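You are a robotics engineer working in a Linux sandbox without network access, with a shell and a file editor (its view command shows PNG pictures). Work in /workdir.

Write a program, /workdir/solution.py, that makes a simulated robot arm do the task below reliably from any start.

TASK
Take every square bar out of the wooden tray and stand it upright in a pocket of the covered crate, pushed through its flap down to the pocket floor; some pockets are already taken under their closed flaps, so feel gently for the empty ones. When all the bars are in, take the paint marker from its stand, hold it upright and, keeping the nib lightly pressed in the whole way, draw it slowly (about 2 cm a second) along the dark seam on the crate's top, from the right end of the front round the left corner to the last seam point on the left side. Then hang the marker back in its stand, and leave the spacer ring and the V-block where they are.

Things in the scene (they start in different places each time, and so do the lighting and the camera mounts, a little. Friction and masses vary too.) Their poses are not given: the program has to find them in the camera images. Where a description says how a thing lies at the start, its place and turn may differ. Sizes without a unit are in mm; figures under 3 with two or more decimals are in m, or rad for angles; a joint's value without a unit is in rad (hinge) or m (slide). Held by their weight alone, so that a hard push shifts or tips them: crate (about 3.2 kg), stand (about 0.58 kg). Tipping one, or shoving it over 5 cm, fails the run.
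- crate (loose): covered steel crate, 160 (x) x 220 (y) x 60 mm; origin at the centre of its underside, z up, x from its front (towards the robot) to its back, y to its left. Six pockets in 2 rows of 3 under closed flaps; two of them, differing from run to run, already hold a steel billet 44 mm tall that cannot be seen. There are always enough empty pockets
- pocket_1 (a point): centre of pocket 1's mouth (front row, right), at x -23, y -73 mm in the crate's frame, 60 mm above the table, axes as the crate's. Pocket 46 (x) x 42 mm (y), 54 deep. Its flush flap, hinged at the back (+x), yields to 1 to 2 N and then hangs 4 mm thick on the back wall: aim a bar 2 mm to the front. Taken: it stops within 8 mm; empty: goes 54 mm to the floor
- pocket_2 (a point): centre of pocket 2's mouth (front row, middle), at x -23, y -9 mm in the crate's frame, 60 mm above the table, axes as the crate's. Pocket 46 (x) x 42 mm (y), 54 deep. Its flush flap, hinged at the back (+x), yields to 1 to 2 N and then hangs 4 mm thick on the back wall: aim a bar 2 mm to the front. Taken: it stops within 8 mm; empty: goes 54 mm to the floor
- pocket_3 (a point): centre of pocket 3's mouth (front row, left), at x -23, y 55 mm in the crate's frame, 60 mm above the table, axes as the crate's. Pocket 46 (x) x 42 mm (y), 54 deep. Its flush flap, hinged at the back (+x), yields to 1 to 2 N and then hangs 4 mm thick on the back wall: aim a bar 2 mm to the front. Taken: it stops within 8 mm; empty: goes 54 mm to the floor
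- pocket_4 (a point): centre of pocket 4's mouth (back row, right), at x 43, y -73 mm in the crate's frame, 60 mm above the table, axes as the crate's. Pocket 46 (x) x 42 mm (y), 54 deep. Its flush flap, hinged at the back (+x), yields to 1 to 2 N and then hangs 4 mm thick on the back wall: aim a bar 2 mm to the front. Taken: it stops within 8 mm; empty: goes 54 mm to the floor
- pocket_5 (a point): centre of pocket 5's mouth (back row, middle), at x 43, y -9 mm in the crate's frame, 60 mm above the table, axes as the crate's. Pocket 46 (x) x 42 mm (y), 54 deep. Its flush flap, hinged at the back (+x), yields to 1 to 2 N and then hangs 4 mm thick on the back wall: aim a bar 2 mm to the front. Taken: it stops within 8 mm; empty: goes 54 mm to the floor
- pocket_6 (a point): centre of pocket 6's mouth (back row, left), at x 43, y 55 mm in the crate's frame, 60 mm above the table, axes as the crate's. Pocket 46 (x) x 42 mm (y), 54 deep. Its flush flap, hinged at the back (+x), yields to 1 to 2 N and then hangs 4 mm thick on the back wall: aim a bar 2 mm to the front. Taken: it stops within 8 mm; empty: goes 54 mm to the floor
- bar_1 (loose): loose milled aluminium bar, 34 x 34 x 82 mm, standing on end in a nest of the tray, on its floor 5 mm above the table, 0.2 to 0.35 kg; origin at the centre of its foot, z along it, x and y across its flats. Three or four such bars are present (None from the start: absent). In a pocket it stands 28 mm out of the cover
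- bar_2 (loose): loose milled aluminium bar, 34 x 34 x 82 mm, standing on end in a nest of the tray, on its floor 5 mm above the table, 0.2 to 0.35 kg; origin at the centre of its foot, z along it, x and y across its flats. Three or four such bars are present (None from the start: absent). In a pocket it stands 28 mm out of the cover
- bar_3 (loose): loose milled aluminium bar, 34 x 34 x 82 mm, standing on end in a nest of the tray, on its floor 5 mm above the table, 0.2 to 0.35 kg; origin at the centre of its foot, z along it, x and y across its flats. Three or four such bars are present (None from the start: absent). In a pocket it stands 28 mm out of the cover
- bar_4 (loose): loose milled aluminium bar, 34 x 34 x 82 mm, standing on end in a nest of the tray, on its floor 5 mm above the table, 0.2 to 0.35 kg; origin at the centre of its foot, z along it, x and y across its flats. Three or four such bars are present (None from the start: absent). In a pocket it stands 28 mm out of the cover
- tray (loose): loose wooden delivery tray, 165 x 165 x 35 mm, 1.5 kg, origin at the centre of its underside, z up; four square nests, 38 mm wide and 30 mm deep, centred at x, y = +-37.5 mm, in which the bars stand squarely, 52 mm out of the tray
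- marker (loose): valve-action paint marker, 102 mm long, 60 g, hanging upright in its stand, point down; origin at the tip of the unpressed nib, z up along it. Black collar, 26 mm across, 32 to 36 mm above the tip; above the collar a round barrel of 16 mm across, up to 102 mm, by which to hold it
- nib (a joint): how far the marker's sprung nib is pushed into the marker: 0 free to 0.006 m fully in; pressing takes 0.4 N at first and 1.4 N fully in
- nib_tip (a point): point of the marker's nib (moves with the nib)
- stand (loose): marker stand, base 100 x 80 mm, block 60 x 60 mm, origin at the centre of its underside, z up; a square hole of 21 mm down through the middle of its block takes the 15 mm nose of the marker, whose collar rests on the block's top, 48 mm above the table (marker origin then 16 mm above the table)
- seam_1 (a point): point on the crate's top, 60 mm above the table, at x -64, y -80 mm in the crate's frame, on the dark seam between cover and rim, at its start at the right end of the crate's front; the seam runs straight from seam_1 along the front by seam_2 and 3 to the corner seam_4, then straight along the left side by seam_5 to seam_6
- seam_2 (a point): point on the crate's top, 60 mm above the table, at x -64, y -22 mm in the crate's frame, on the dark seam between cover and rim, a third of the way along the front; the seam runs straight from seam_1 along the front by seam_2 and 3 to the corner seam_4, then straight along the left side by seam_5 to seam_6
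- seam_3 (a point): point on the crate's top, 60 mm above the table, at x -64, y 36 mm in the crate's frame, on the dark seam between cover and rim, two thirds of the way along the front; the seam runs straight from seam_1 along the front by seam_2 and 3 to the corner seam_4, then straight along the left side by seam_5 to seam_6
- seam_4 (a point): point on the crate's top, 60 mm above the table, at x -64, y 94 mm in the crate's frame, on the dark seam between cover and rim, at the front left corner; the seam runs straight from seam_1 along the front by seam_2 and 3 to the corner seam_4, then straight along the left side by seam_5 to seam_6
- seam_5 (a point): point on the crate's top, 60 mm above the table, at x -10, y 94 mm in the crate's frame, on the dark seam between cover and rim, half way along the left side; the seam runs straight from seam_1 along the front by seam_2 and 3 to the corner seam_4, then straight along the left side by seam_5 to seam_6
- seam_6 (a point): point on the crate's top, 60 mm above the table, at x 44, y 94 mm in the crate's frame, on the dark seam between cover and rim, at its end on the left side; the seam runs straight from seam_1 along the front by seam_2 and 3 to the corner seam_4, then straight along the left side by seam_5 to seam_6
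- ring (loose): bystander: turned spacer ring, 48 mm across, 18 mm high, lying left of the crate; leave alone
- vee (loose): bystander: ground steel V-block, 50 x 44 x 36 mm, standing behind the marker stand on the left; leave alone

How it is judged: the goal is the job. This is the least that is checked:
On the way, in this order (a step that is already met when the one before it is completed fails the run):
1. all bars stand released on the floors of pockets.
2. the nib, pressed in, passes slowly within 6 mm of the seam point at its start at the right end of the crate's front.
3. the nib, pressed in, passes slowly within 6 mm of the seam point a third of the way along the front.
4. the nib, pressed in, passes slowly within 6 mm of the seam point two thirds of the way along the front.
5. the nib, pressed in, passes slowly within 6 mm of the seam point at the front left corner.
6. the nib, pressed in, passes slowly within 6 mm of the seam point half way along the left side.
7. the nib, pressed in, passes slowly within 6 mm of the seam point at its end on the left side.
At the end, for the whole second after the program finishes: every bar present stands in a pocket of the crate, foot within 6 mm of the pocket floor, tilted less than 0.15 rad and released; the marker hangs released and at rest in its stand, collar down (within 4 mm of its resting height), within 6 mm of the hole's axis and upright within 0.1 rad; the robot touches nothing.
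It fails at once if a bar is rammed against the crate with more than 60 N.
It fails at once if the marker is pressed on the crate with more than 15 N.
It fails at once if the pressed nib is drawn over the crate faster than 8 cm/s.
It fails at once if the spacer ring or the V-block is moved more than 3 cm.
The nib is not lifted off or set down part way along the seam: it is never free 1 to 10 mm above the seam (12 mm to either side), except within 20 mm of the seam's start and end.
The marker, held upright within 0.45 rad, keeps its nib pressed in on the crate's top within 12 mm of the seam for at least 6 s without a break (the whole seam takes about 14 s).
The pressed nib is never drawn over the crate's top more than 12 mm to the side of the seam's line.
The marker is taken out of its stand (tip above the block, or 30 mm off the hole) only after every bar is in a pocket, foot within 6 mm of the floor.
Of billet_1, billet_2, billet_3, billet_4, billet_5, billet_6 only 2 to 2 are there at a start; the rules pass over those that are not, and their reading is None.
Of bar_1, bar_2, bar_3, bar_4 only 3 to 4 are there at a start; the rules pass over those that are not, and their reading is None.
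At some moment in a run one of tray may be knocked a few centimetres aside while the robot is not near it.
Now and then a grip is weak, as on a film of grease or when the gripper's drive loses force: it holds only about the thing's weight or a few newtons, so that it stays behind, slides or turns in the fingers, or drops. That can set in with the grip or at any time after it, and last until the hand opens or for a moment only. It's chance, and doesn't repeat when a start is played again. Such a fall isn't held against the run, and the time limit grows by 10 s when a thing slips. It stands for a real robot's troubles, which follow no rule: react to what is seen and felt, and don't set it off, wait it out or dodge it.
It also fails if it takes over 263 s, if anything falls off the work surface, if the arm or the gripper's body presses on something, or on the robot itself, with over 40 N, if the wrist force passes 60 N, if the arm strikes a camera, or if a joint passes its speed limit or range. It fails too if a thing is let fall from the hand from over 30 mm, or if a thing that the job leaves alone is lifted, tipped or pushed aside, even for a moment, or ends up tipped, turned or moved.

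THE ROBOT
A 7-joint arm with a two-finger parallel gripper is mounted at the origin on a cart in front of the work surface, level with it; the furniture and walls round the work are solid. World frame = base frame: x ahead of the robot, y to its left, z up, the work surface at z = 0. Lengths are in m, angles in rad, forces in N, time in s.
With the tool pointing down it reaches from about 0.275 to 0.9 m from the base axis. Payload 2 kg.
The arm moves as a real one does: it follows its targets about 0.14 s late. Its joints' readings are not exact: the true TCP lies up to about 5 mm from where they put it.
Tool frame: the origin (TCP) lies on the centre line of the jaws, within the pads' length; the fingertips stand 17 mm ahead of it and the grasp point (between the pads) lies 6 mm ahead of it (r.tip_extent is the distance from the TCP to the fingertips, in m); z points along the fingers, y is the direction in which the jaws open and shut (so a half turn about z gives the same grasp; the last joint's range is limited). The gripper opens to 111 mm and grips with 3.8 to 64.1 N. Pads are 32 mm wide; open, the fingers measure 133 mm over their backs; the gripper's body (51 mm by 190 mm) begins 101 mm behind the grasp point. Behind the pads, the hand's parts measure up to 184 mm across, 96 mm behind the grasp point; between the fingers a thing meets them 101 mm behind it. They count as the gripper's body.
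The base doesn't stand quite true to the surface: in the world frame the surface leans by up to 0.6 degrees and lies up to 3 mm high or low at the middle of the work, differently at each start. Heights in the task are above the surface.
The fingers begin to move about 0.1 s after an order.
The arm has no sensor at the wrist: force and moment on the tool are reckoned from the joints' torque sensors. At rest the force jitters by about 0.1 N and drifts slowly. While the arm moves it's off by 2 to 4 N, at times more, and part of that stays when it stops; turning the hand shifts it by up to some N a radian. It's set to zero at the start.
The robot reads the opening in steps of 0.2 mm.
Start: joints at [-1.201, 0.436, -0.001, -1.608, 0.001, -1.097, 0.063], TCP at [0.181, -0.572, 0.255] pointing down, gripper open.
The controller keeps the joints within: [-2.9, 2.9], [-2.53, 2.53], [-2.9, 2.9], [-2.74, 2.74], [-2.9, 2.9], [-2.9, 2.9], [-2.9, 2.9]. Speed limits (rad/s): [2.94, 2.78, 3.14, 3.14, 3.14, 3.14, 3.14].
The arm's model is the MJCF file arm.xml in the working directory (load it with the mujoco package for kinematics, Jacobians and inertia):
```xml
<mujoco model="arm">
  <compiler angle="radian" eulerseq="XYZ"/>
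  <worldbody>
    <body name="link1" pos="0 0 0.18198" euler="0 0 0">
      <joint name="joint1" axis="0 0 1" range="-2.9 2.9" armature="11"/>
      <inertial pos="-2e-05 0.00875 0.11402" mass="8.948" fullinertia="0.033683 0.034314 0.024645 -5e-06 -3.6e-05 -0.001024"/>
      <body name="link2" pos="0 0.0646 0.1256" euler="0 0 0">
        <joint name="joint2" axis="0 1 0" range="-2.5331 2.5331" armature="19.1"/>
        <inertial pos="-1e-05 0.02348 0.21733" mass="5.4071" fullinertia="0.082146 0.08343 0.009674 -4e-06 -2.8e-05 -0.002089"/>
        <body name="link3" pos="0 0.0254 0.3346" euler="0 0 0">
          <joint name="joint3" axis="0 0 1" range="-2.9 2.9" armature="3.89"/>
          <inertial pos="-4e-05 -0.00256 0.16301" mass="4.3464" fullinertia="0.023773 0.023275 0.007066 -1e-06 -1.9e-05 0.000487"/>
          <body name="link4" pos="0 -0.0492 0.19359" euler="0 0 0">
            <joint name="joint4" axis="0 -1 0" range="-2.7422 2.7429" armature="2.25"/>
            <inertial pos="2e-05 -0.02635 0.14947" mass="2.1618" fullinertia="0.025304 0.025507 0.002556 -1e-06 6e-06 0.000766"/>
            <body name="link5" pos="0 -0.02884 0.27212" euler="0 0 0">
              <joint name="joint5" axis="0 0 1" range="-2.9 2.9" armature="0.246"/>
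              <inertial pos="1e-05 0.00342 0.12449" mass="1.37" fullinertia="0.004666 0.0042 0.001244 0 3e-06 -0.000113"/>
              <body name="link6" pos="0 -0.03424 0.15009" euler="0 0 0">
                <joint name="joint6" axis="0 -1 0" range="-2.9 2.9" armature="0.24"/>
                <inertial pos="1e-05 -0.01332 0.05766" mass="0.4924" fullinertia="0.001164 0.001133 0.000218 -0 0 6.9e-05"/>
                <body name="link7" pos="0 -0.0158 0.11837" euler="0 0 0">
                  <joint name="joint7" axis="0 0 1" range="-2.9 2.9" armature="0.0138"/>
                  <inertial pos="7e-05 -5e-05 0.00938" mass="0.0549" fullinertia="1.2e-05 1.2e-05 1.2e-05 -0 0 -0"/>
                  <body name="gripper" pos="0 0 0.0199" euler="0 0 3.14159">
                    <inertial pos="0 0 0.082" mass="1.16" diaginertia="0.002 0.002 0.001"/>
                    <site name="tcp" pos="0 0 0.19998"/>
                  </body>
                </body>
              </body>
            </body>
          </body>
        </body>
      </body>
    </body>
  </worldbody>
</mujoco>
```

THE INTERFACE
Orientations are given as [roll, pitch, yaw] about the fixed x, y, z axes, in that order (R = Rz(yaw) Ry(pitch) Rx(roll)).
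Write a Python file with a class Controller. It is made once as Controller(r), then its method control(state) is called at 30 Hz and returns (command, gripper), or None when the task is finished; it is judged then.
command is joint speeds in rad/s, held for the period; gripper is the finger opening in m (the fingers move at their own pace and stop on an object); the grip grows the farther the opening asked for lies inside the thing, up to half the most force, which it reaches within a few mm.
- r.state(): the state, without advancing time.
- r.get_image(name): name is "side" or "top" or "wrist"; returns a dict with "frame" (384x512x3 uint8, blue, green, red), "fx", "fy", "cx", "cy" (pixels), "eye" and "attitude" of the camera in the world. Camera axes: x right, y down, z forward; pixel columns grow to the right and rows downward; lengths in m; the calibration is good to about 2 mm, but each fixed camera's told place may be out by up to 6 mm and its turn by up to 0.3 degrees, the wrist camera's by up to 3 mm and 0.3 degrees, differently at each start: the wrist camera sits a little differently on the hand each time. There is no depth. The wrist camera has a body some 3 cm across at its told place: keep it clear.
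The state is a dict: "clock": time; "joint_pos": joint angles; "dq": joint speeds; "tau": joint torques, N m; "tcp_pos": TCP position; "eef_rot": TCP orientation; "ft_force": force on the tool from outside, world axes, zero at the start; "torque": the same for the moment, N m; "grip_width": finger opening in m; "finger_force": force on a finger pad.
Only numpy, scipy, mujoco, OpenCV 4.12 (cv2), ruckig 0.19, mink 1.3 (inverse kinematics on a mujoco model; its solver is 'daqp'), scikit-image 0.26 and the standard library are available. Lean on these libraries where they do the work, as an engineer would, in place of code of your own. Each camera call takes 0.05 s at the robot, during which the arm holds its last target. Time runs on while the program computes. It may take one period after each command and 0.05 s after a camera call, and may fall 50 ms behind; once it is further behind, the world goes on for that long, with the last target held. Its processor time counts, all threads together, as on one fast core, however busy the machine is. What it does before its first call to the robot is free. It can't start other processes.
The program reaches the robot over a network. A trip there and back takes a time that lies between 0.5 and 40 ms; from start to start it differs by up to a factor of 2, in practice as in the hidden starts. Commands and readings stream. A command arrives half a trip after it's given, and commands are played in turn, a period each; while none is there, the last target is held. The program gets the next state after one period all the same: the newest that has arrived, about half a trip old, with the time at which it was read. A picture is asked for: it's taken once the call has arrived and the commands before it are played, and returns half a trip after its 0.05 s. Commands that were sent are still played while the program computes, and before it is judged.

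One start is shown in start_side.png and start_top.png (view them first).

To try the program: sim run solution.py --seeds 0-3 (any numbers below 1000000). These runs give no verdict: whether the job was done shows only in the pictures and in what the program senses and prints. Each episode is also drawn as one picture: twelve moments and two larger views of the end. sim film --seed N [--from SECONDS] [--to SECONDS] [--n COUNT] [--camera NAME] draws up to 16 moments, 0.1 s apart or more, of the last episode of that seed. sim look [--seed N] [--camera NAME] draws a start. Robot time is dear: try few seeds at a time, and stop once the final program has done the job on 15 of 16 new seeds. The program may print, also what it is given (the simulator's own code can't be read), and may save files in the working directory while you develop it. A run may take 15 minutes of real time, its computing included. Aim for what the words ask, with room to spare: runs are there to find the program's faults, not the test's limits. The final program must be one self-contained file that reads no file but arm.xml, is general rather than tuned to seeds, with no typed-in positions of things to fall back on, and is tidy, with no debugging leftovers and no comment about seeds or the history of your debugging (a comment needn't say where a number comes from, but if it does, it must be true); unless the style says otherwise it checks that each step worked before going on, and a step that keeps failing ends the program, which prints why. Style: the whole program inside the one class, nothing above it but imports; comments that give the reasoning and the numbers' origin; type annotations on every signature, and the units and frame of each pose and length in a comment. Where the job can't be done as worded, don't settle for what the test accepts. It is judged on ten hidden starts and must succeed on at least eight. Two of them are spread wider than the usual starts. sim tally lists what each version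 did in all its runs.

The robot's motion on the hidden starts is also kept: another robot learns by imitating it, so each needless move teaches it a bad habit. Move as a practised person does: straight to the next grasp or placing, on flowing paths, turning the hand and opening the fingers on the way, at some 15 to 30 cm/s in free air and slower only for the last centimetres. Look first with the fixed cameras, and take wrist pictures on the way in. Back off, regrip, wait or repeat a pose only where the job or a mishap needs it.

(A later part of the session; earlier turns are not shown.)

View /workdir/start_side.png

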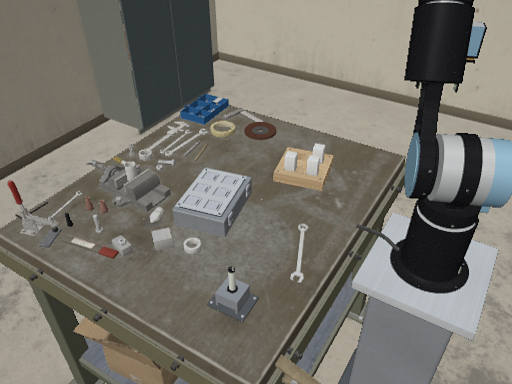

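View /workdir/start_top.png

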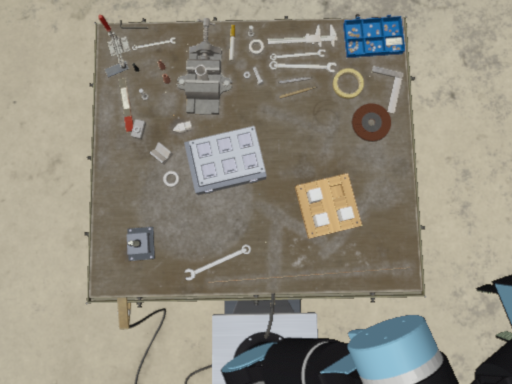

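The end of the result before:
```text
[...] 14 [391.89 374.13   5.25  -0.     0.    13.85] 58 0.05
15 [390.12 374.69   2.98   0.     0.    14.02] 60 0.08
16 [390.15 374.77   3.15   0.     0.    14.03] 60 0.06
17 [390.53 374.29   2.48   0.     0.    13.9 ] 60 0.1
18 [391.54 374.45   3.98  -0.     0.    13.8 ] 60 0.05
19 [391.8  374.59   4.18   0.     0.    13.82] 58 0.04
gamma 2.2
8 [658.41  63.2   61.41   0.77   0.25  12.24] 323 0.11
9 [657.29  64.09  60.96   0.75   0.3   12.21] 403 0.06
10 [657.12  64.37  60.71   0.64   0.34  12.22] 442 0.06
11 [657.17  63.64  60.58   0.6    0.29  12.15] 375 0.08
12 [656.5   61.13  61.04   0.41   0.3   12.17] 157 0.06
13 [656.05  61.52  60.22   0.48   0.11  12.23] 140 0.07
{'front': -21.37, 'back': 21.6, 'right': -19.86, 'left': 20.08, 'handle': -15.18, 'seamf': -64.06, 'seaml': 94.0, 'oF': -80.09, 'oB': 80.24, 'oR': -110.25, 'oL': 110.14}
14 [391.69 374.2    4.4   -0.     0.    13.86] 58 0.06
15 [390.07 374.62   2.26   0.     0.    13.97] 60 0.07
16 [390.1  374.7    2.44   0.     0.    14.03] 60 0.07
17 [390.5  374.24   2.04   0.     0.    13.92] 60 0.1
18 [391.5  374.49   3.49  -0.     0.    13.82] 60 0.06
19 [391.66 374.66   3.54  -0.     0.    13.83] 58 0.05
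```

```bash
cd /workdir; cat > solution.py <<'E'
from collections import deque
from types import SimpleNamespace
from typing import Any, Callable, Generator, Optional, Sequence

import cv2
import mink
import mujoco
import numpy as np
import ruckig
from scipy.spatial.transform import Rotation


class Controller:
    DT = 1 / 30
    TIP = 0.017
    CRATE_TOP = 0.060
    POCKET_DEPTH = 0.054
    POCKETS = ((0.043, 0.055), (-0.023, 0.055), (-0.023, -0.009),
               (0.043, -0.009), (0.043, -0.073), (-0.023, -0.073))
    SEAM = ((-0.064, -0.080), (-0.064, 0.094), (0.044, 0.094))
    BAR_WIDTH, BAR_LENGTH = 0.034, 0.082
    NESTS = ((0.0375, 0.0375), (0.0375, -0.0375), (-0.0375, 0.0375), (-0.0375, -0.0375))
    BAR_GRIP = 0.077
    MARKER_GRIP = 0.075
    FAST = 0.22

    def __init__(self, r: Any) -> None:
        self.r = r
        self._build_models()
        model = mujoco.MjModel.from_xml_path("arm.xml")
        self.arm = mink.Configuration(model)
        self.tool_task = mink.FrameTask("tcp", "site", 1.0, 1.0)
        self.posture_task = mink.PostureTask(model, cost=np.array([0, 0, 0.02, 0, 0, 0, 0]))
        self.limits = [mink.ConfigurationLimit(model)]
        self.state = r.state()
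        self.arm.update(self.state["joint_pos"])
        self.posture_task.set_target(self.state["joint_pos"])
        x, y, z = self.state["tcp_pos"]
        self.flat = self._planner([x, y, self.state["eef_rot"][2], 0.0], [0.9, 0.9, 4, 3], [6, 6, 25, 20])
        self.rise = self._planner([z], [1.2], [12])
        self.opening = self.state["grip_width"]
        self.forces = deque(maxlen=6)
        self.held = None
        self.placed = []
        self.job = self._job()

    def control(self, state: dict) -> Optional[tuple[np.ndarray, float]]:
        self.state = state
        self.forces.append(state["ft_force"][2])
        try:
            next(self.job)
        except StopIteration:
            return None
        except RuntimeError as reason:
            print(f"Stopped: {reason}")
            return None
        return self._joint_speeds(), self.opening

    # geometry
    @staticmethod
    def _pose(x=0.0, y=0.0, z=0.0, roll=0.0, pitch=0.0, yaw=0.0):
        pose = np.eye(4)
        pose[:3, :3] = Rotation.from_euler("xyz", [roll, pitch, yaw]).as_matrix()
        pose[:3, 3] = x, y, z
        return pose

    @staticmethod
    def _yaw(pose):
        return float(np.arctan2(-pose[0, 1], pose[1, 1]))

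    def _level(self, pose, yaw=None):
        return self._pose(*pose[:3, 3], yaw=self._yaw(pose) if yaw is None else yaw)

    @staticmethod
    def _nearest(angle, wanted, period):
        return angle + period * round((wanted - angle) / period)

    # motion
    def _planner(self, start, acceleration, jerk):
        n = len(start)
        goal = ruckig.InputParameter(n)
        goal.current_position = goal.target_position = list(start)
        goal.max_velocity, goal.max_acceleration, goal.max_jerk = [self.FAST] * n, acceleration, jerk
        goal.synchronization = ruckig.Synchronization.Phase
        return SimpleNamespace(otg=ruckig.Ruckig(n, self.DT), goal=goal, out=ruckig.OutputParameter(n), left=0.0)

    def _joint_speeds(self):
        for p in (self.flat, self.rise):
            p.otg.update(p.goal, p.out)
            p.out.pass_to_input(p.goal)
            p.left = max(0.0, p.out.trajectory.duration - p.out.time)
        x, y, yaw, pitch = self.flat.goal.current_position
        self.tool_task.set_target(mink.SE3.from_matrix(self._pose(x, y, self._height(), np.pi, pitch, yaw)))
        before = self.arm.q
        for _ in range(2):
            step = mink.solve_ik(self.arm, [self.tool_task, self.posture_task], self.DT, "daqp", 1e-6, limits=self.limits)
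            self.arm.integrate_inplace(step, self.DT)
        return (self.arm.q - before) / self.DT

    def _height(self):
        return self.rise.goal.current_position[0]

    def _steer(self, hand, speed=FAST):
        yaw = self._nearest(self._yaw(hand), np.arctan2(hand[1, 3], hand[0, 3]), 2 * np.pi)
        way = np.abs(hand[:2, 3] - self.flat.goal.current_position[:2]) + 1e-9
        limit = speed * way.max() / np.linalg.norm(way)
        self.flat.goal.target_position = [*hand[:2, 3], yaw, np.arctan2(-hand[2, 0], hand[2, 2])]
        self.flat.goal.max_velocity = [limit, limit, 1.2, 0.9]
        self.flat.left = np.inf

    def _climb(self, z, speed=0.2, end_speed=0.0):
        self.rise.goal.target_position, self.rise.goal.target_velocity = [z], [-end_speed]
        self.rise.goal.max_velocity = [speed]
        self.rise.left = np.inf

    def _until(self, done, timeout=15.0):
        end = self.state["clock"] + timeout
        while not done():
            if self.state["clock"] > end:
                raise RuntimeError("a move did not finish in time")
            yield

    def _wait(self, seconds):
        for _ in range(round(seconds / self.DT)):
            yield

    def _near(self, distance):
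        return np.linalg.norm(self.state["tcp_pos"][:2] - self.flat.goal.target_position[:2]) < distance

    def _press(self, stages, force, free):
        for z, speed, end_speed in stages:
            self._climb(z, speed, end_speed)
            lag = 0 if end_speed else 6
            while self.rise.left > 0 or (lag := lag - 1) >= 0:
                yield
                if self.state["ft_force"][2] - free > force:
                    touch = self.state["tcp_pos"][2]
                    self._climb(touch, 0.1)
                    return touch
        return None

    # vision
    @staticmethod
    def _line(a, b, kind, step=4.0):
        a, b = np.array(a, float), np.array(b, float)
        length = np.linalg.norm(b - a)
        n = max(2, int(length / step))
        along = 2 + (length - 4) * (np.arange(n) + 0.5) / n
        tangent = (b - a) / length
        return np.c_[(a + along[:, None] * tangent) / 1000, np.tile(tangent, (n, 1)), np.full(n, kind)]

    def _rectangle(self, x, y, z, a, b, kind, step=4.0):
        c = [(x + i * a / 2, y + j * b / 2, z) for i, j in ((-1, -1), (1, -1), (1, 1), (-1, 1))]
        return np.vstack([self._line(c[k - 1], c[k], kind, step) for k in range(4)])

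    @staticmethod
    def _circle(x, y, z, radius, kind, n):
        a = np.arange(n) * 2 * np.pi / n
        points = np.c_[x + radius * np.cos(a), y + radius * np.sin(a), np.full(n, z)] / 1000
        return np.c_[points, -np.sin(a), np.cos(a), np.zeros(n), np.full(n, kind)]

    @staticmethod
    def _box(x, y, z):
        return np.array([(i, j, k) for i in x for j in y for k in z]) / 1000

    def _build_models(self):
        LINE, BRIGHT, DARK, ANY = 0, 1, -1, 2
        pockets = 1000 * np.array(self.POCKETS)
        seam = [(1000 * x, 1000 * y, 0) for x, y in self.SEAM]
        self.crate_edges = np.vstack(
            [self._line(a, b, LINE) for a, b in zip(seam, seam[1:])]
            + [self._rectangle(0, 0, 0, 160, 220, BRIGHT, 6)]
            + [self._rectangle(x, y, 0, 43, 40, LINE, 5) for x, y in pockets]
            + [self._line((x - 15.2, y - 10, 0), (x - 15.2, y + 10, 0), LINE) for x, y in pockets])
        self.bar_edges = self._rectangle(0, 0, 82, 34, 34, BRIGHT, 2)
        self.bar_box = self._box((-17, 17), (-17, 17), (0, 82))
        self.stand_edges = np.vstack([self._rectangle(0, 0, 48, 60, 60, BRIGHT, 3)])
        self.marker_edges = np.vstack([self._circle(0, 0, 35, 13, DARK, 36), self._circle(0, 0, 102, 8, DARK, 24)])
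        self.finger_edges = np.vstack(
            [self._line((-15.3, s * 55.5, -17), (15.3, s * 55.5, -17), ANY, 2) for s in (-1, 1)]
            + [self._line((15.3, s * 55.5, -17), (15.3, s * 65, -17), ANY, 1) for s in (-1, 1)])
        self.crate_look = (0.135, [(-80, 80, -110, 110, 140, -12), (-64, 80, -110, 94, 205, 0)]
                           + [(x - 22, x + 22, y - 20, y + 20, 175, -5) for x, y in pockets])
        self.tray_look = (0.115, [(-82, 82, -82, 82, 200, 90)])
        self.stand_look = (0.07, [(-50, 50, -40, 40, 95, -15), (-30, 30, -30, 30, 140, -15), (-11, 11, -11, 11, 70, 0)])

    def _picture(self, name="wrist"):
        shot = self.r.get_image(name)
        camera = self._pose(*shot["eye"], *shot["attitude"])
        frame = shot["frame"].astype(np.float32)
        view = SimpleNamespace(
            frame=frame, camera=camera, hand=None, clear=np.ones(frame.shape[:2], np.uint8),
            blue=cv2.GaussianBlur((frame[..., 0] / 255) ** 2.2, (0, 0), 0.6),
            focal=np.array([shot["fx"], shot["fy"]]), centre=np.array([shot["cx"], shot["cy"]]))
        if name == "wrist" and self.mount is not None:
            view.hand = camera @ np.linalg.inv(self.told_mount)
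            view.camera = view.hand @ self.mount
            half = 500 * self.state["grip_width"]
            for s in (-1, 1):
                finger = np.vstack([self._box((-16, 16), (s * half, s * (half + 11)), (-17,)),
                                    self._box((-16, 16), (s * half, s * (half + 37)), (90,))])
                self._hide(view.clear, view, view.hand, finger)
            self._hide(view.clear, view, view.hand, self._box((0, 20), (-92, 92), (90, 95)))
            view.clear[290:] = 0
        return view

    @staticmethod
    def _project(view, pose, points):
        relative = np.linalg.inv(view.camera) @ pose
        seen = points @ relative[:3, :3].T + relative[:3, 3]
        return seen[..., :2] / np.maximum(seen[..., 2:], 0.01) * view.focal + view.centre

    def _hide(self, clear, view, pose, corners):
        hull = cv2.convexHull(np.round(self._project(view, pose, corners)).astype(np.int32))
        cv2.fillConvexPoly(clear, hull, 0)
        cv2.polylines(clear, [hull], True, 0, 5)

    def _search(self, view, look, centre, span, yaws, cell):
        half, patches = look
        n = round(half / cell)
        steps = [np.arange(-k, k + 1) * cell for k in (n + round(span[0] / cell), n + round(span[1] / cell))]
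        x, y = np.meshgrid(*steps, indexing="ij")
        pixels = self._project(view, self._pose(*centre), np.dstack([x, y, 0 * x])).astype(np.float32)
        plan = cv2.remap(view.frame, pixels, None, cv2.INTER_LINEAR)
        seen = cv2.remap(view.clear, pixels, None, cv2.INTER_NEAREST) > 0
        plan = np.dstack([plan.mean(axis=2), 2 * (plan[..., 2] - plan[..., 0])])
        plan[~seen] = plan[seen].mean(axis=0) if seen.any() else 0
        u, v = np.mgrid[-n:n + 1, -n:n + 1] * cell * 1000
        drawing = np.full((2 * n + 1, 2 * n + 1, 2), (105, 60), np.float32)
        for x0, x1, y0, y1, grey, warmth in patches:
            drawing[(u >= x0) & (u <= x1) & (v >= y0) & (v <= y1)] = grey, 2 * warmth
        best = (-1.0, None)
        for yaw in yaws:
            turn = cv2.getRotationMatrix2D((n, n), np.degrees(yaw), 1)
            template = cv2.warpAffine(drawing, turn, drawing.shape[:2], borderValue=(105, 60))
            _, score, _, (j, i) = cv2.minMaxLoc(cv2.matchTemplate(plan, template, cv2.TM_CCOEFF_NORMED))
            if score > best[0]:
                best = (score, self._pose(centre[0] + steps[0][i + n], centre[1] + steps[1][j + n], centre[2], yaw=yaw))
        return best

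    def _fit(self, view, edges, guess, sigma, reach, hidden=()):
        clear = view.clear.copy()
        for pose, corners in hidden:
            self._hide(clear, view, pose, corners)
        points, kind = edges[:, :3], edges[:, 6:]
        prior = 1 / np.square(sigma)
        shift, rows = np.zeros(6), np.arange(len(edges))
        for span in (reach, max(2, reach // 2), 2, 2):
            pose = guess @ self._pose(*shift)
            pixels = self._project(view, pose, points)
            tangent = self._project(view, pose, points + 1e-3 * edges[:, 3:6]) - pixels
            normal = np.c_[tangent[:, 1], -tangent[:, 0]] / np.linalg.norm(tangent, axis=1, keepdims=True)
            offsets = np.arange(-span - 2, span + 2.1, 0.5)
            taps = (pixels[:, None] + offsets[:, None] * normal[:, None]).astype(np.float32)
            profile = cv2.remap(view.blue, taps, None, cv2.INTER_CUBIC)
            step = profile[:, 6:-2] - profile[:, 2:-6]
            valley = (profile[:, 8:] + profile[:, :-8]) / 2 - profile[:, 4:-4]
            response = np.where(kind == 0, valley, np.where(kind == 2, np.abs(step), kind * step))
            peak = response.argmax(axis=1).clip(1, response.shape[1] - 2)
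            a, b, c = (response[rows, peak + k] for k in (-1, 0, 1))
            error = offsets[peak + 4] + (0.25 * (a - c) / np.minimum(a - 2 * b + c, -1e-9)).clip(-0.5, 0.5)
            visible = cv2.remap(clear, taps[:, len(offsets) // 2, None], None, cv2.INTER_NEAREST)[:, 0] > 0
            found = visible & (b >= np.maximum(a, c)) & (b > 0.06 * profile.mean(axis=1))
            slopes = np.stack([((self._project(view, guess @ self._pose(*(shift + 1e-5 * e)), points) - pixels)
                                * normal).sum(axis=1) / 1e-5 for e in np.eye(6)], axis=1)
            change = np.zeros(6)
            for k in range(1, 6):
                weight = 4 * found / (1 + ((error - slopes @ change) / max(0.4, span / 2 ** k)) ** 2)
                change = np.linalg.solve(slopes.T @ (slopes * weight[:, None]) + np.diag(prior),
                                         slopes.T @ (weight * error) - prior * shift)
            shift += change
        agree = found & (np.abs(error - slopes @ change) < 0.7)
        return guess @ self._pose(*shift), agree.sum() / max(visible.sum(), 0.3 * len(edges))

    def _survey(self):
        self.mount = None
        top, wrist = self._picture("top"), self._picture()
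        hand = self._pose(*self.state["tcp_pos"], *self.state["eef_rot"]) @ self._pose(roll=np.pi)
        self.told_mount = np.linalg.inv(hand) @ wrist.camera
        seen, share = self._fit(wrist, self.finger_edges, hand, (3e-3, 3e-3, 3e-3, 1e-5, 1e-5, 3e-3), 6)
        self.mount = np.linalg.inv(seen) @ wrist.camera if share > 0.6 else self.told_mount
        span = (0.33, 0.55)
        s1, self.tray = self._search(top, self.tray_look, (0.55, 0, 0.035), span, np.radians(np.arange(-45, 45, 5)), 0.004)
        s2, crate = self._search(top, self.crate_look, (0.55, 0, 0.06), span, np.radians(np.arange(-75, 76, 6)), 0.005)
        self.crate, q = self._fit(top, self.crate_edges, crate, (0.01, 0.01, 1e-4, 1e-4, 1e-4, 0.1), 3)
        self._hide(top.clear, top, self.crate, self._box((-85, 85), (-115, 115), (-60, 0)))
        s3, stand = self._search(top, self.stand_look, (0.55, 0, 0.035), span, np.radians(np.arange(-90, 90, 10)), 0.004)
        self.stand = stand @ self._pose(z=-0.035)
        if min(s1, s2, s3) < 0.4:
            raise RuntimeError("the top camera does not show the tray, the crate and the stand")
        self.nests = []
        for x, y in self.NESTS:
            pixel = self._project(top, self.tray, np.array([x, y, 0.052]))
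            blue, _, red = cv2.getRectSubPix(top.frame, (3, 3), tuple(pixel)).mean(axis=(0, 1))
            if blue > 0.78 * red:
                self.nests.append((x, y))
        if len(self.nests) < 3:
            raise RuntimeError("fewer than three bars are seen in the tray")

    def _see_crate(self, view, reach):
        hidden = [(bar, self.bar_box) for bar in self.placed]
        if self.held is not None:
            hidden.append((view.hand @ self.held, self.held_box))
        pose, share = self._fit(view, self.crate_edges, self.crate, (0.01, 0.01, 0.003, 0.004, 0.004, 0.05), reach, hidden)
        if share > 0.6:
            self.crate = pose
        return share > 0.6

    # job
    def _job(self):
        self._survey()
        self.pockets = list(self.POCKETS)
        while self.nests:
            yield from self._pick_bar()
            yield from self._place_bar()
        yield from self._pick_marker()
        yield from self._draw()
        yield from self._hang_marker()

    def _nest_pose(self, nest):
        bar = self.tray @ self._pose(*nest, -0.030)
        return self._level(bar, self._nearest(self._yaw(bar), self._yaw(self.crate), np.pi / 2))

    def _grip(self, width):
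        self.opening = width - 0.003
        yield from self._wait(0.25)
        for _ in range(20):
            if self.state["finger_force"] > 10:
                break
            yield
        yield

    def _pick_bar(self):
        nest = min(self.nests, key=lambda n: np.linalg.norm(self._nest_pose(n)[:2, 3] - self.crate[:2, 3]))
        self._climb(0.165, 0.2 if self._height() < 0.165 else 0.08)
        yield from self._until(lambda: self._height() > 0.105)
        self.opening = 0.056
        self._steer(self._nest_pose(nest))
        yield from self._until(lambda: self._near(0.08))
        view = self._picture()
        score, self.tray = self._search(view, self.tray_look, self.tray[:3, 3], (0.07, 0.07),
                                        self._yaw(self.tray) + np.radians(np.arange(-24, 25, 4)), 0.003)
        bar = self._nest_pose(nest)
        self._steer(bar)
        self._climb(0.122, 0.12)
        yield from self._until(lambda: self._near(0.008))
        view = self._picture()
        bar, share = self._fit(view, self.bar_edges, bar, (0.005, 0.005, 0.003, 1e-4, 1e-4, 0.1), 10)
        if share < 0.6:
            raise RuntimeError("bar not seen")
        self._steer(bar)
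        self._climb(bar[2, 3] + self.BAR_GRIP, 0.12)
        yield from self._until(lambda: self.rise.left == 0)
        yield from self._grip(self.BAR_WIDTH)
        self.held, self.held_box = self._pose(z=-self.BAR_GRIP), self.bar_box
        self.nests.remove(nest)

    def _over(self, x, y):
        return self._level(self.crate @ self._pose(x, y)) @ np.linalg.inv(self.held)

    def _place_bar(self):
        self._climb(0.108 + self.BAR_GRIP)
        yield from self._until(lambda: self._height() > 0.055 + self.BAR_GRIP)
        x, y = self.pockets[0]
        self._steer(self._over(x - 0.002, y))
        yield from self._until(lambda: self._near(0.08))
        self._see_crate(self._picture(), 10)
        while self.pockets:
            x, y = self.pockets.pop(0)
            hand = self._over(x - 0.002, y)
            self._steer(hand)
            yield from self._until(lambda: self._near(0.03))
            self._climb(hand[2, 3] + 0.012, 0.12)
            yield from self._until(lambda: self._near(0.004))
            if not self._see_crate(self._picture(), 4):
                raise RuntimeError("crate not seen")
            hand = self._over(x - 0.002, y)
            self._steer(hand)
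            z = hand[2, 3]
            self._climb(z + 0.003, 0.1, 0.012)
            yield from self._until(lambda: self.rise.left == 0)
            touch = yield from self._press([(z - 0.012, 0.012, 0.012), (z - 0.050, 0.06, 0.01), (z - 0.059, 0.01, 0.0)], 7.0, np.median(self.forces))
            print('touch', self.state['clock'], x, y, touch and touch - z)
            if touch is None or z - touch > 0.048:
                break
            self._climb(z + 0.012)
            yield from self._until(lambda: self._height() > z + 0.003)
        self.opening = 0.044
        self.placed.append(self._level(self.crate @ self._pose(x - 0.002, y, -self.POCKET_DEPTH)))
        self.held = None
        yield from self._until(lambda: self.state["grip_width"] > 0.038)
        self._picture()

    def _pick_marker(self):
        yaw = self._yaw(self.crate)
        self._climb(0.18)
        yield from self._until(lambda: self._height() > 0.105)
        self._steer(self._level(self.stand, yaw))
        yield from self._until(lambda: self._near(0.08))
        view = self._picture()
        score, stand = self._search(view, self.stand_look, self.stand[:3, 3] + (0, 0, 0.04), (0.03, 0.03),
                                    self._yaw(self.stand) + np.radians(np.arange(-15, 16, 5)), 0.002)
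        self.stand, share = self._fit(view, self.stand_edges, stand @ self._pose(z=-0.04), (0.005, 0.005, 0.002, 1e-4, 1e-4, 0.1), 6)
        self._steer(self._level(self.stand, yaw))
        self._climb(0.152, 0.1)
        yield from self._until(lambda: self._near(0.008))
        view = self._picture()
        self.stand, share = self._fit(view, self.stand_edges, self.stand, (0.005, 0.005, 0.002, 1e-4, 1e-4, 0.1), 4)
        marker = self._level(self.stand @ self._pose(z=0.016), yaw)
        self._steer(marker)
        self._climb(marker[2, 3] + self.MARKER_GRIP, 0.12)
        yield from self._until(lambda: self.rise.left == 0)
        yield from self._grip(0.016)
        self.held, self.held_box = self._pose(z=-self.MARKER_GRIP), self._box((-13, 13), (-13, 13), (20, 102))
        self.home = marker
        self._picture()

    def _draw(self):
        self._climb(0.105 + self.MARKER_GRIP)
        yield from self._until(lambda: self._height() > 0.06 + self.MARKER_GRIP)
        self._steer(self._over(*self.SEAM[0]))
        yield from self._until(lambda: self._near(0.03))
        self._climb(self._over(*self.SEAM[0])[2, 3] + 0.015, 0.1)
        yield from self._until(lambda: self._near(0.004))
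        self._see_crate(self._picture(), 4)
        hand = self._over(*self.SEAM[0])
        self._steer(hand)
        z = hand[2, 3]
        self._climb(z, 0.08, 0.005)
        yield from self._until(lambda: self.rise.left == 0)
        touch = yield from self._press([(z - 0.012, 0.005, 0.0)], 3.5, np.median(self.forces))
        print('nib', self.state['clock'], touch and touch - z)
        offset = touch - z + 0.0025
        self._climb(z + offset)
        yield from self._wait(0.2)
        for corner in self.SEAM[1:]:
            self._steer(self._over(*corner), 0.02)
            tick = 0
            while self.flat.left > 0:
                tick += 1
                if tick % 30 == 1:
                    self._see_crate(self._picture(), 2)
                nib = np.linalg.inv(self.crate) @ [*self.flat.goal.current_position[:2], self.CRATE_TOP, 1]
                self._climb(self._over(*nib[:2])[2, 3] + offset, 0.005)
                yield

    def _hang_marker(self):
        self._climb(0.095 + self.MARKER_GRIP)
        yield from self._until(lambda: self._height() > 0.08 + self.MARKER_GRIP)
        hand = self.home @ np.linalg.inv(self.held)
        self._steer(hand)
        yield from self._until(lambda: self._near(0.03))
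        z = hand[2, 3]
        self._climb(z + 0.045, 0.1)
        yield from self._until(lambda: self._near(0.004))
        self._picture()
        self._climb(z + 0.035, 0.1, 0.02)
        yield from self._until(lambda: self.rise.left == 0)
        touch = yield from self._press([(z + 0.02, 0.02, 0.02), (z + 0.003, 0.04, 0.006), (z - 0.004, 0.006, 0.0)], 3.5, np.median(self.forces))
        print('hang', self.state['clock'], touch and touch - z)
        self.opening = 0.044
        self.held = None
        yield from self._until(lambda: self.state["grip_width"] > 0.03)
        self._climb(0.17)
        yield from self._until(lambda: self.rise.left == 0)
        self._picture()
E
cat > dev/harness.py <<'E'
import sys,pickle,time,numpy as np,traceback
sys.path.insert(0,'/workdir')
ns={};exec(compile(open('/workdir/solution.py').read(),'solution.py','exec'),ns);Base=ns['Controller']
np.set_printoptions(precision=1,suppress=True,linewidth=200)
from scipy.spatial.transform import Rotation as Ro
def show(T): return np.r_[T[:3,3]*1e3,Ro.from_matrix(T[:3,:3]).as_euler('xyz',degrees=True)]
class R:
    def __init__(s,r,o): s.r=r;s.o=o;s.tip_extent=r.tip_extent
    def state(s): return s.r.state()
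    def get_image(s,n):
        im=s.r.get_image(n);s.o.ims.append(dict(im,name=n,st=s.o.state,held=getattr(s.o,'held',None)));return im
class Logged(Base):
    def __init__(s,r):
        s.ims=[];s.log=[];s.txt=[];s.fits=[];super().__init__(R(r,s))
    def note(s,t): s.txt.append('%.2f #%d %s'%(s.state['clock'],len(s.ims)-1,t))
    def _fit(s,view,edges,guess,*a,**k):
        o=super()._fit(view,edges,guess,*a,**k)
        nm=[k for k,v in vars(s).items() if v is edges]
        s.note('fit %s %s q=%.2f d=%s hand %s'%(nm,show(o[0]),o[1],show(np.linalg.inv(guess)@o[0]),'' if view.hand is None else show(np.linalg.inv(view.hand)@o[0])))
        s.fits.append((len(s.ims)-1,s._project(view,o[0],edges[:,:3])))
        return o
    def _search(s,view,look,*a,**k):
        o=super()._search(view,look,*a,**k);s.note('search %s %.2f %s'%([k for k,v in vars(s).items() if v is look],o[0],show(o[1])));return o
    def _press(s,*a,**k):
        o=yield from super()._press(*a,**k);s.note('press %s -> %s'%(a,o));return o
    def control(s,st):
        try: o=super().control(st)
        except Exception: print(traceback.format_exc());o=None
        s.log.append(dict(st,cmd=np.r_[s.flat.goal.current_position,s._height()],op=s.opening))
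        if o is None or len(s.log)%900==0:
            if not hasattr(s,'fn'): s.fn='/workdir/data/r_%d.pkl'%(time.time()*1000%1e9)
            if o is None or getattr(s,'often',0): pickle.dump((s.log,s.ims,s.txt,s.fits),open(s.fn,'wb'));print(s.fn)
        return o
E
cat > dev/run.py <<'E'
exec(open('/workdir/dev/harness.py').read())
class Controller(Logged): pass
E
cat > dev/off.py <<'E'
import sys,glob,pickle,time,numpy as np
exec(open('/workdir/dev/harness.py').read())
class F:
    tip_extent=.017
    def __init__(s,d): s.d=d
    def state(s): return s.d['state']
    def get_image(s,n): return s.d[n]
for f in sorted(glob.glob('data/g_*')):
    c=Logged(F(pickle.load(open(f,'rb'))));t=time.process_time();c._survey();print(time.process_time()-t,c.nests);print('\n'.join(c.txt))
E
python dev/off.py
```

```text
1.884349122 [(0.0375, 0.0375), (0.0375, -0.0375), (-0.0375, -0.0375)]
0.16 #1 fit ['finger_edges'] [ 179.2 -571.   255.8    0.     0.   -72.6] q=0.90 d=[-1.6 -1.1  0.3 -0.   0.  -0.1] hand 
0.16 #1 search ['tray_look'] 0.73 [ 538. -180.   35.    0.    0.  -15.]
0.16 #1 search ['crate_look'] 0.91 [575.  50.  60.   0.   0.  -9.]
0.16 #1 fit ['crate_edges'] [574.7  49.   60.    0.   -0.  -11.9] q=0.90 d=[-0.2 -1.   0.   0.  -0.  -2.9] hand 
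0.16 #1 search ['stand_look'] 0.83 [538. 332.  35.   0.   0. -20.]
2.3123762869999998 [(0.0375, -0.0375), (-0.0375, 0.0375), (-0.0375, -0.0375)]
0.16 #1 fit ['finger_edges'] [ 181.8 -570.4  256.1    0.     0.   -72.4] q=0.85 d=[-0.9  1.6  0.9  0.   0.   0.1] hand 
0.16 #1 search ['tray_look'] 0.75 [ 430. -260.   35.    0.    0.   40.]
0.16 #1 search ['crate_look'] 0.93 [650.  70.  60.   0.   0.  15.]
0.16 #1 fit ['crate_edges'] [651.2  70.9  60.    0.    0.   12.8] q=0.89 d=[ 1.4  0.6 -0.   0.   0.  -2.2] hand 
0.16 #1 search ['stand_look'] 0.85 [386. 372.  35.   0.   0.  10.]
2.1013050799999995 [(0.0375, 0.0375), (0.0375, -0.0375), (-0.0375, 0.0375)]
0.15 #1 fit ['finger_edges'] [ 180.5 -572.9  257.7    0.    -0.   -72.4] q=0.81 d=[ 0.6 -0.5  2.2  0.  -0.   0.1] hand 
0.15 #1 search ['tray_look'] 0.76 [ 522. -164.   35.    0.    0.   35.]
0.15 #1 search ['crate_look'] 0.93 [525. 120.  60.   0.   0.   3.]
0.15 #1 fit ['crate_edges'] [524.2 122.2  60.    0.   -0.    2.5] q=0.87 d=[-0.7  2.3  0.   0.  -0.  -0.5] hand 
0.15 #1 search ['stand_look'] 0.85 [430. 356.  35.   0.   0. -20.]
2.6390393860000003 [(0.0375, 0.0375), (0.0375, -0.0375), (-0.0375, 0.0375), (-0.0375, -0.0375)]
0.15 #1 fit ['finger_edges'] [ 179.2 -571.2  256.8    0.     0.   -72.2] q=0.85 d=[-1.  -1.2  1.6  0.   0.   0.3] hand 
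0.15 #1 search ['tray_look'] 0.60 [ 534. -332.   35.    0.    0.  -15.]
0.15 #1 search ['crate_look'] 0.95 [540. -50.  60.   0.   0. -15.]
0.15 #1 fit ['crate_edges'] [542.  -49.8  60.   -0.   -0.  -14.1] q=0.88 d=[ 1.9  0.7  0.  -0.  -0.   0.9] hand 
0.15 #1 search ['stand_look'] 0.84 [558. 308.  35.   0.   0. -20.]
2.4149772710000015 [(0.0375, 0.0375), (-0.0375, 0.0375), (-0.0375, -0.0375)]
0.15 #1 fit ['finger_edges'] [ 180.6 -573.4  253.9    0.     0.   -72.5] q=0.88 d=[ 1.2 -0.6 -1.6 -0.  -0.  -0.1] hand 
0.15 #1 search ['tray_look'] 0.71 [ 562. -256.   35.    0.    0.   -5.]
0.15 #1 search ['crate_look'] 0.90 [595. 110.  60.   0.   0. -15.]
0.15 #1 fit ['crate_edges'] [597.7 111.2  60.   -0.   -0.  -12.3] q=0.85 d=[ 2.3  1.9 -0.  -0.  -0.   2.7] hand 
0.15 #1 search ['stand_look'] 0.79 [426. 356.  35.   0.   0. -20.]
3.3834151719999994 [(0.0375, -0.0375), (-0.0375, 0.0375), (-0.0375, -0.0375)]
0.15 #1 fit ['finger_edges'] [ 180.3 -575.   255.     0.     0.   -72.6] q=0.85 d=[ 3.  -1.2 -0.2 -0.   0.  -0.1] hand 
0.15 #1 search ['tray_look'] 0.70 [ 510. -292.   35.    0.    0.   -5.]
0.15 #1 search ['crate_look'] 0.93 [655. -10.  60.   0.   0.  -9.]
0.15 #1 fit ['crate_edges'] [657.1  -9.1  60.   -0.   -0.   -6.5] q=0.87 d=[ 2.   1.2  0.  -0.  -0.   2.5] hand 
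0.15 #1 search ['stand_look'] 0.79 [426. 300.  35.   0.   0. -20.]
```

```bash
cd /workdir; sed -i 's/^        self.r = r$/        self.r = r\n        cv2.setNumThreads(1)/' solution.py; python -m cProfile -s tottime dev/off.py | grep -v '^0.1' | head -24; python - <<'E'
import cv2,numpy as np,time
cv2.setNumThreads(1)
a=np.random.rand(220,330,2).astype('f4');b=a[:57,:57].copy()
for aa,bb,m in((a,b,cv2.TM_CCOEFF_NORMED),(a,b,cv2.TM_CCORR),(a[...,0].copy(),b[...,0].copy(),cv2.TM_CCOEFF_NORMED),(a[...,0].copy(),b[...,0].copy(),cv2.TM_CCORR)):
    t=time.process_time()
    for i in range(20):cv2.matchTemplate(aa,bb,m)
    print((time.process_time()-t)/20)
E
```

```text
1.911739066 [(0.0375, 0.0375), (0.0375, -0.0375), (-0.0375, -0.0375)]
2.0276490160000002 [(0.0375, -0.0375), (-0.0375, 0.0375), (-0.0375, -0.0375)]
3.5118865680000004 [(0.0375, 0.0375), (0.0375, -0.0375), (-0.0375, 0.0375)]
3.4430205449999995 [(0.0375, 0.0375), (0.0375, -0.0375), (-0.0375, 0.0375), (-0.0375, -0.0375)]
3.6114585499999983 [(0.0375, 0.0375), (-0.0375, 0.0375), (-0.0375, -0.0375)]
3.6262047829999986 [(0.0375, -0.0375), (-0.0375, 0.0375), (-0.0375, -0.0375)]
         629587 function calls (613275 primitive calls) in 19.177 seconds

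   Ordered by: internal time

   ncalls  tottime  percall  cumtime  percall filename:lineno(function)
      372   10.919    0.029   10.919    0.029 {matchTemplate}
      444    2.345    0.005    2.356    0.005 solution.py:208(_project)
      840    1.765    0.002    1.765    0.002 {method 'astype' of 'numpy.ndarray' objects}
       12    1.383    0.115    3.325    0.277 solution.py:188(_picture)
       36    0.803    0.022    0.803    0.022 _shape_base_impl.py:676(dstack)
       18    0.309    0.017   14.690    0.816 solution.py:219(_search)
        6    0.192    0.032    0.193    0.032 configuration.py:64(__init__)
      138    0.173    0.001    0.173    0.001 {method 'copy' of 'numpy.ndarray' objects}
       14    0.166    0.012    0.170    0.012 numeric.py:171(ones)
      473    0.060    0.000    0.060    0.000 {built-in method marshal.loads}
    82/79    0.059    0.001    0.063    0.001 {built-in method _imp.create_dynamic}
        6    0.050    0.008    0.050    0.008 {built-in method mujoco._structs.from_xml_path}
    82/65    0.046    0.001    0.088    0.001 {built-in method _imp.exec_dynamic}
0.04075297139999999
0.03954623349999999
0.0013588909000000094
0.0008038069499999966
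```

```bash
cd /workdir; python - <<'E'
import re
s=open('solution.py').read()
s=s.replace("        cv2.setNumThreads(1)\n","        cv2.setNumThreads(1)\n        for _ in range(2):\n            np.ones(30_000_000, np.uint8)\n")
open('solution.py','w').write(s)
E
python -m cProfile -s tottime dev/off.py | grep -v '^0.1[56] ' | head -20; env | grep -i -E 'malloc|thread'
```

```text
1.8786838600000002 [(0.0375, 0.0375), (0.0375, -0.0375), (-0.0375, -0.0375)]
1.880667548999999 [(0.0375, -0.0375), (-0.0375, 0.0375), (-0.0375, -0.0375)]
1.8758935010000002 [(0.0375, 0.0375), (0.0375, -0.0375), (-0.0375, 0.0375)]
1.864470514999999 [(0.0375, 0.0375), (0.0375, -0.0375), (-0.0375, 0.0375), (-0.0375, -0.0375)]
1.8814689440000016 [(0.0375, 0.0375), (-0.0375, 0.0375), (-0.0375, -0.0375)]
1.875986675 [(0.0375, -0.0375), (-0.0375, 0.0375), (-0.0375, -0.0375)]
         629624 function calls (613312 primitive calls) in 19.656 seconds

   Ordered by: internal time

   ncalls  tottime  percall  cumtime  percall filename:lineno(function)
      372   10.848    0.029   10.848    0.029 {matchTemplate}
       26    7.600    0.292    7.600    0.292 numeric.py:171(ones)
      444    0.070    0.000    0.081    0.000 solution.py:210(_project)
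      473    0.066    0.000    0.066    0.000 {built-in method marshal.loads}
    82/79    0.057    0.001    0.061    0.001 {built-in method _imp.create_dynamic}
       18    0.051    0.003   11.120    0.618 solution.py:221(_search)
    82/65    0.048    0.001    0.092    0.001 {built-in method _imp.exec_dynamic}
      762    0.043    0.000    0.043    0.000 {method 'reduce' of 'numpy.ufunc' objects}
      372    0.028    0.000    0.028    0.000 {warpAffine}
```

```bash
cd /workdir; python - <<'E'
s=open('solution.py').read()
s=s.replace("""        best = (-1.0, None)
""","""        layers, size = cv2.split(plan), drawing.shape[:2]
        spread = (cv2.blur(plan ** 2, size) - cv2.blur(plan, size) ** 2).sum(axis=2)[n:-n, n:-n]
        spread = np.sqrt(np.maximum(spread, 100)) * size[0]
        best = (-1.0, None)
""")
s=s.replace("""drawing.shape[:2], borderValue=(105, 60))
            _, score, _, (j, i) = cv2.minMaxLoc(cv2.matchTemplate(plan, template, cv2.TM_CCOEFF_NORMED))
""","""size, borderValue=(105, 60))
            template -= template.mean(axis=(0, 1))
            match = sum(cv2.matchTemplate(a, b, cv2.TM_CCORR) for a, b in zip(layers, cv2.split(template)))
            _, score, _, (j, i) = cv2.minMaxLoc(match / (spread * np.linalg.norm(template)))
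""")
open('solution.py','w').write(s)
E
python dev/off.py | grep -v 'fit'; sim run dev/run.py --seeds 1
```

```text
0.19319205100000003 [(0.0375, 0.0375), (0.0375, -0.0375), (-0.0375, -0.0375)]
0.16 #1 search ['tray_look'] 0.73 [ 538. -180.   35.    0.    0.  -15.]
0.16 #1 search ['crate_look'] 0.91 [575.  50.  60.   0.   0.  -9.]
0.16 #1 search ['stand_look'] 0.83 [538. 332.  35.   0.   0. -20.]
0.19147039899999996 [(0.0375, -0.0375), (-0.0375, 0.0375), (-0.0375, -0.0375)]
0.16 #1 search ['tray_look'] 0.75 [ 430. -260.   35.    0.    0.   40.]
0.16 #1 search ['crate_look'] 0.93 [650.  70.  60.   0.   0.  15.]
0.16 #1 search ['stand_look'] 0.85 [386. 372.  35.   0.   0.  10.]
0.19103832700000023 [(0.0375, 0.0375), (0.0375, -0.0375), (-0.0375, 0.0375)]
0.15 #1 search ['tray_look'] 0.76 [ 522. -164.   35.    0.    0.   35.]
0.15 #1 search ['crate_look'] 0.93 [525. 120.  60.   0.   0.   3.]
0.15 #1 search ['stand_look'] 0.85 [430. 356.  35.   0.   0. -20.]
0.235196513 [(0.0375, 0.0375), (0.0375, -0.0375), (-0.0375, 0.0375), (-0.0375, -0.0375)]
0.15 #1 search ['tray_look'] 0.60 [ 534. -332.   35.    0.    0.  -15.]
0.15 #1 search ['crate_look'] 0.95 [540. -50.  60.   0.   0. -15.]
0.15 #1 search ['stand_look'] 0.84 [558. 308.  35.   0.   0. -20.]
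0.18944477199999987 [(0.0375, 0.0375), (-0.0375, 0.0375), (-0.0375, -0.0375)]
0.15 #1 search ['tray_look'] 0.71 [ 562. -256.   35.    0.    0.   -5.]
0.15 #1 search ['crate_look'] 0.90 [595. 110.  60.   0.   0. -15.]
0.15 #1 search ['stand_look'] 0.79 [426. 356.  35.   0.   0. -20.]
0.19271652699999997 [(0.0375, -0.0375), (-0.0375, 0.0375), (-0.0375, -0.0375)]
0.15 #1 search ['tray_look'] 0.70 [ 510. -292.   35.    0.    0.   -5.]
0.15 #1 search ['crate_look'] 0.93 [655. -10.  60.   0.   0.  -9.]
0.15 #1 search ['stand_look'] 0.79 [426. 300.  35.   0.   0. -20.]
seed 1: ran (23.82 s, 0.09 s of it while the program computed)
  peaks (forces smoothed over 0.04 s; joint_speed as a share of its limit): {'wrist_N': 13.98, 'joint_speed': 0.22}
  printed:
    touch 9.3667 0.043 0.055 -0.05406179601920952
    touch 19.4 -0.023 0.055 -0.05480664206153531
    Stopped: bar not seen
    /workdir/data/r_216210670.pkl
seed 1 drawn, picture: /workdir/pics/film_8_1.png
1 run
```

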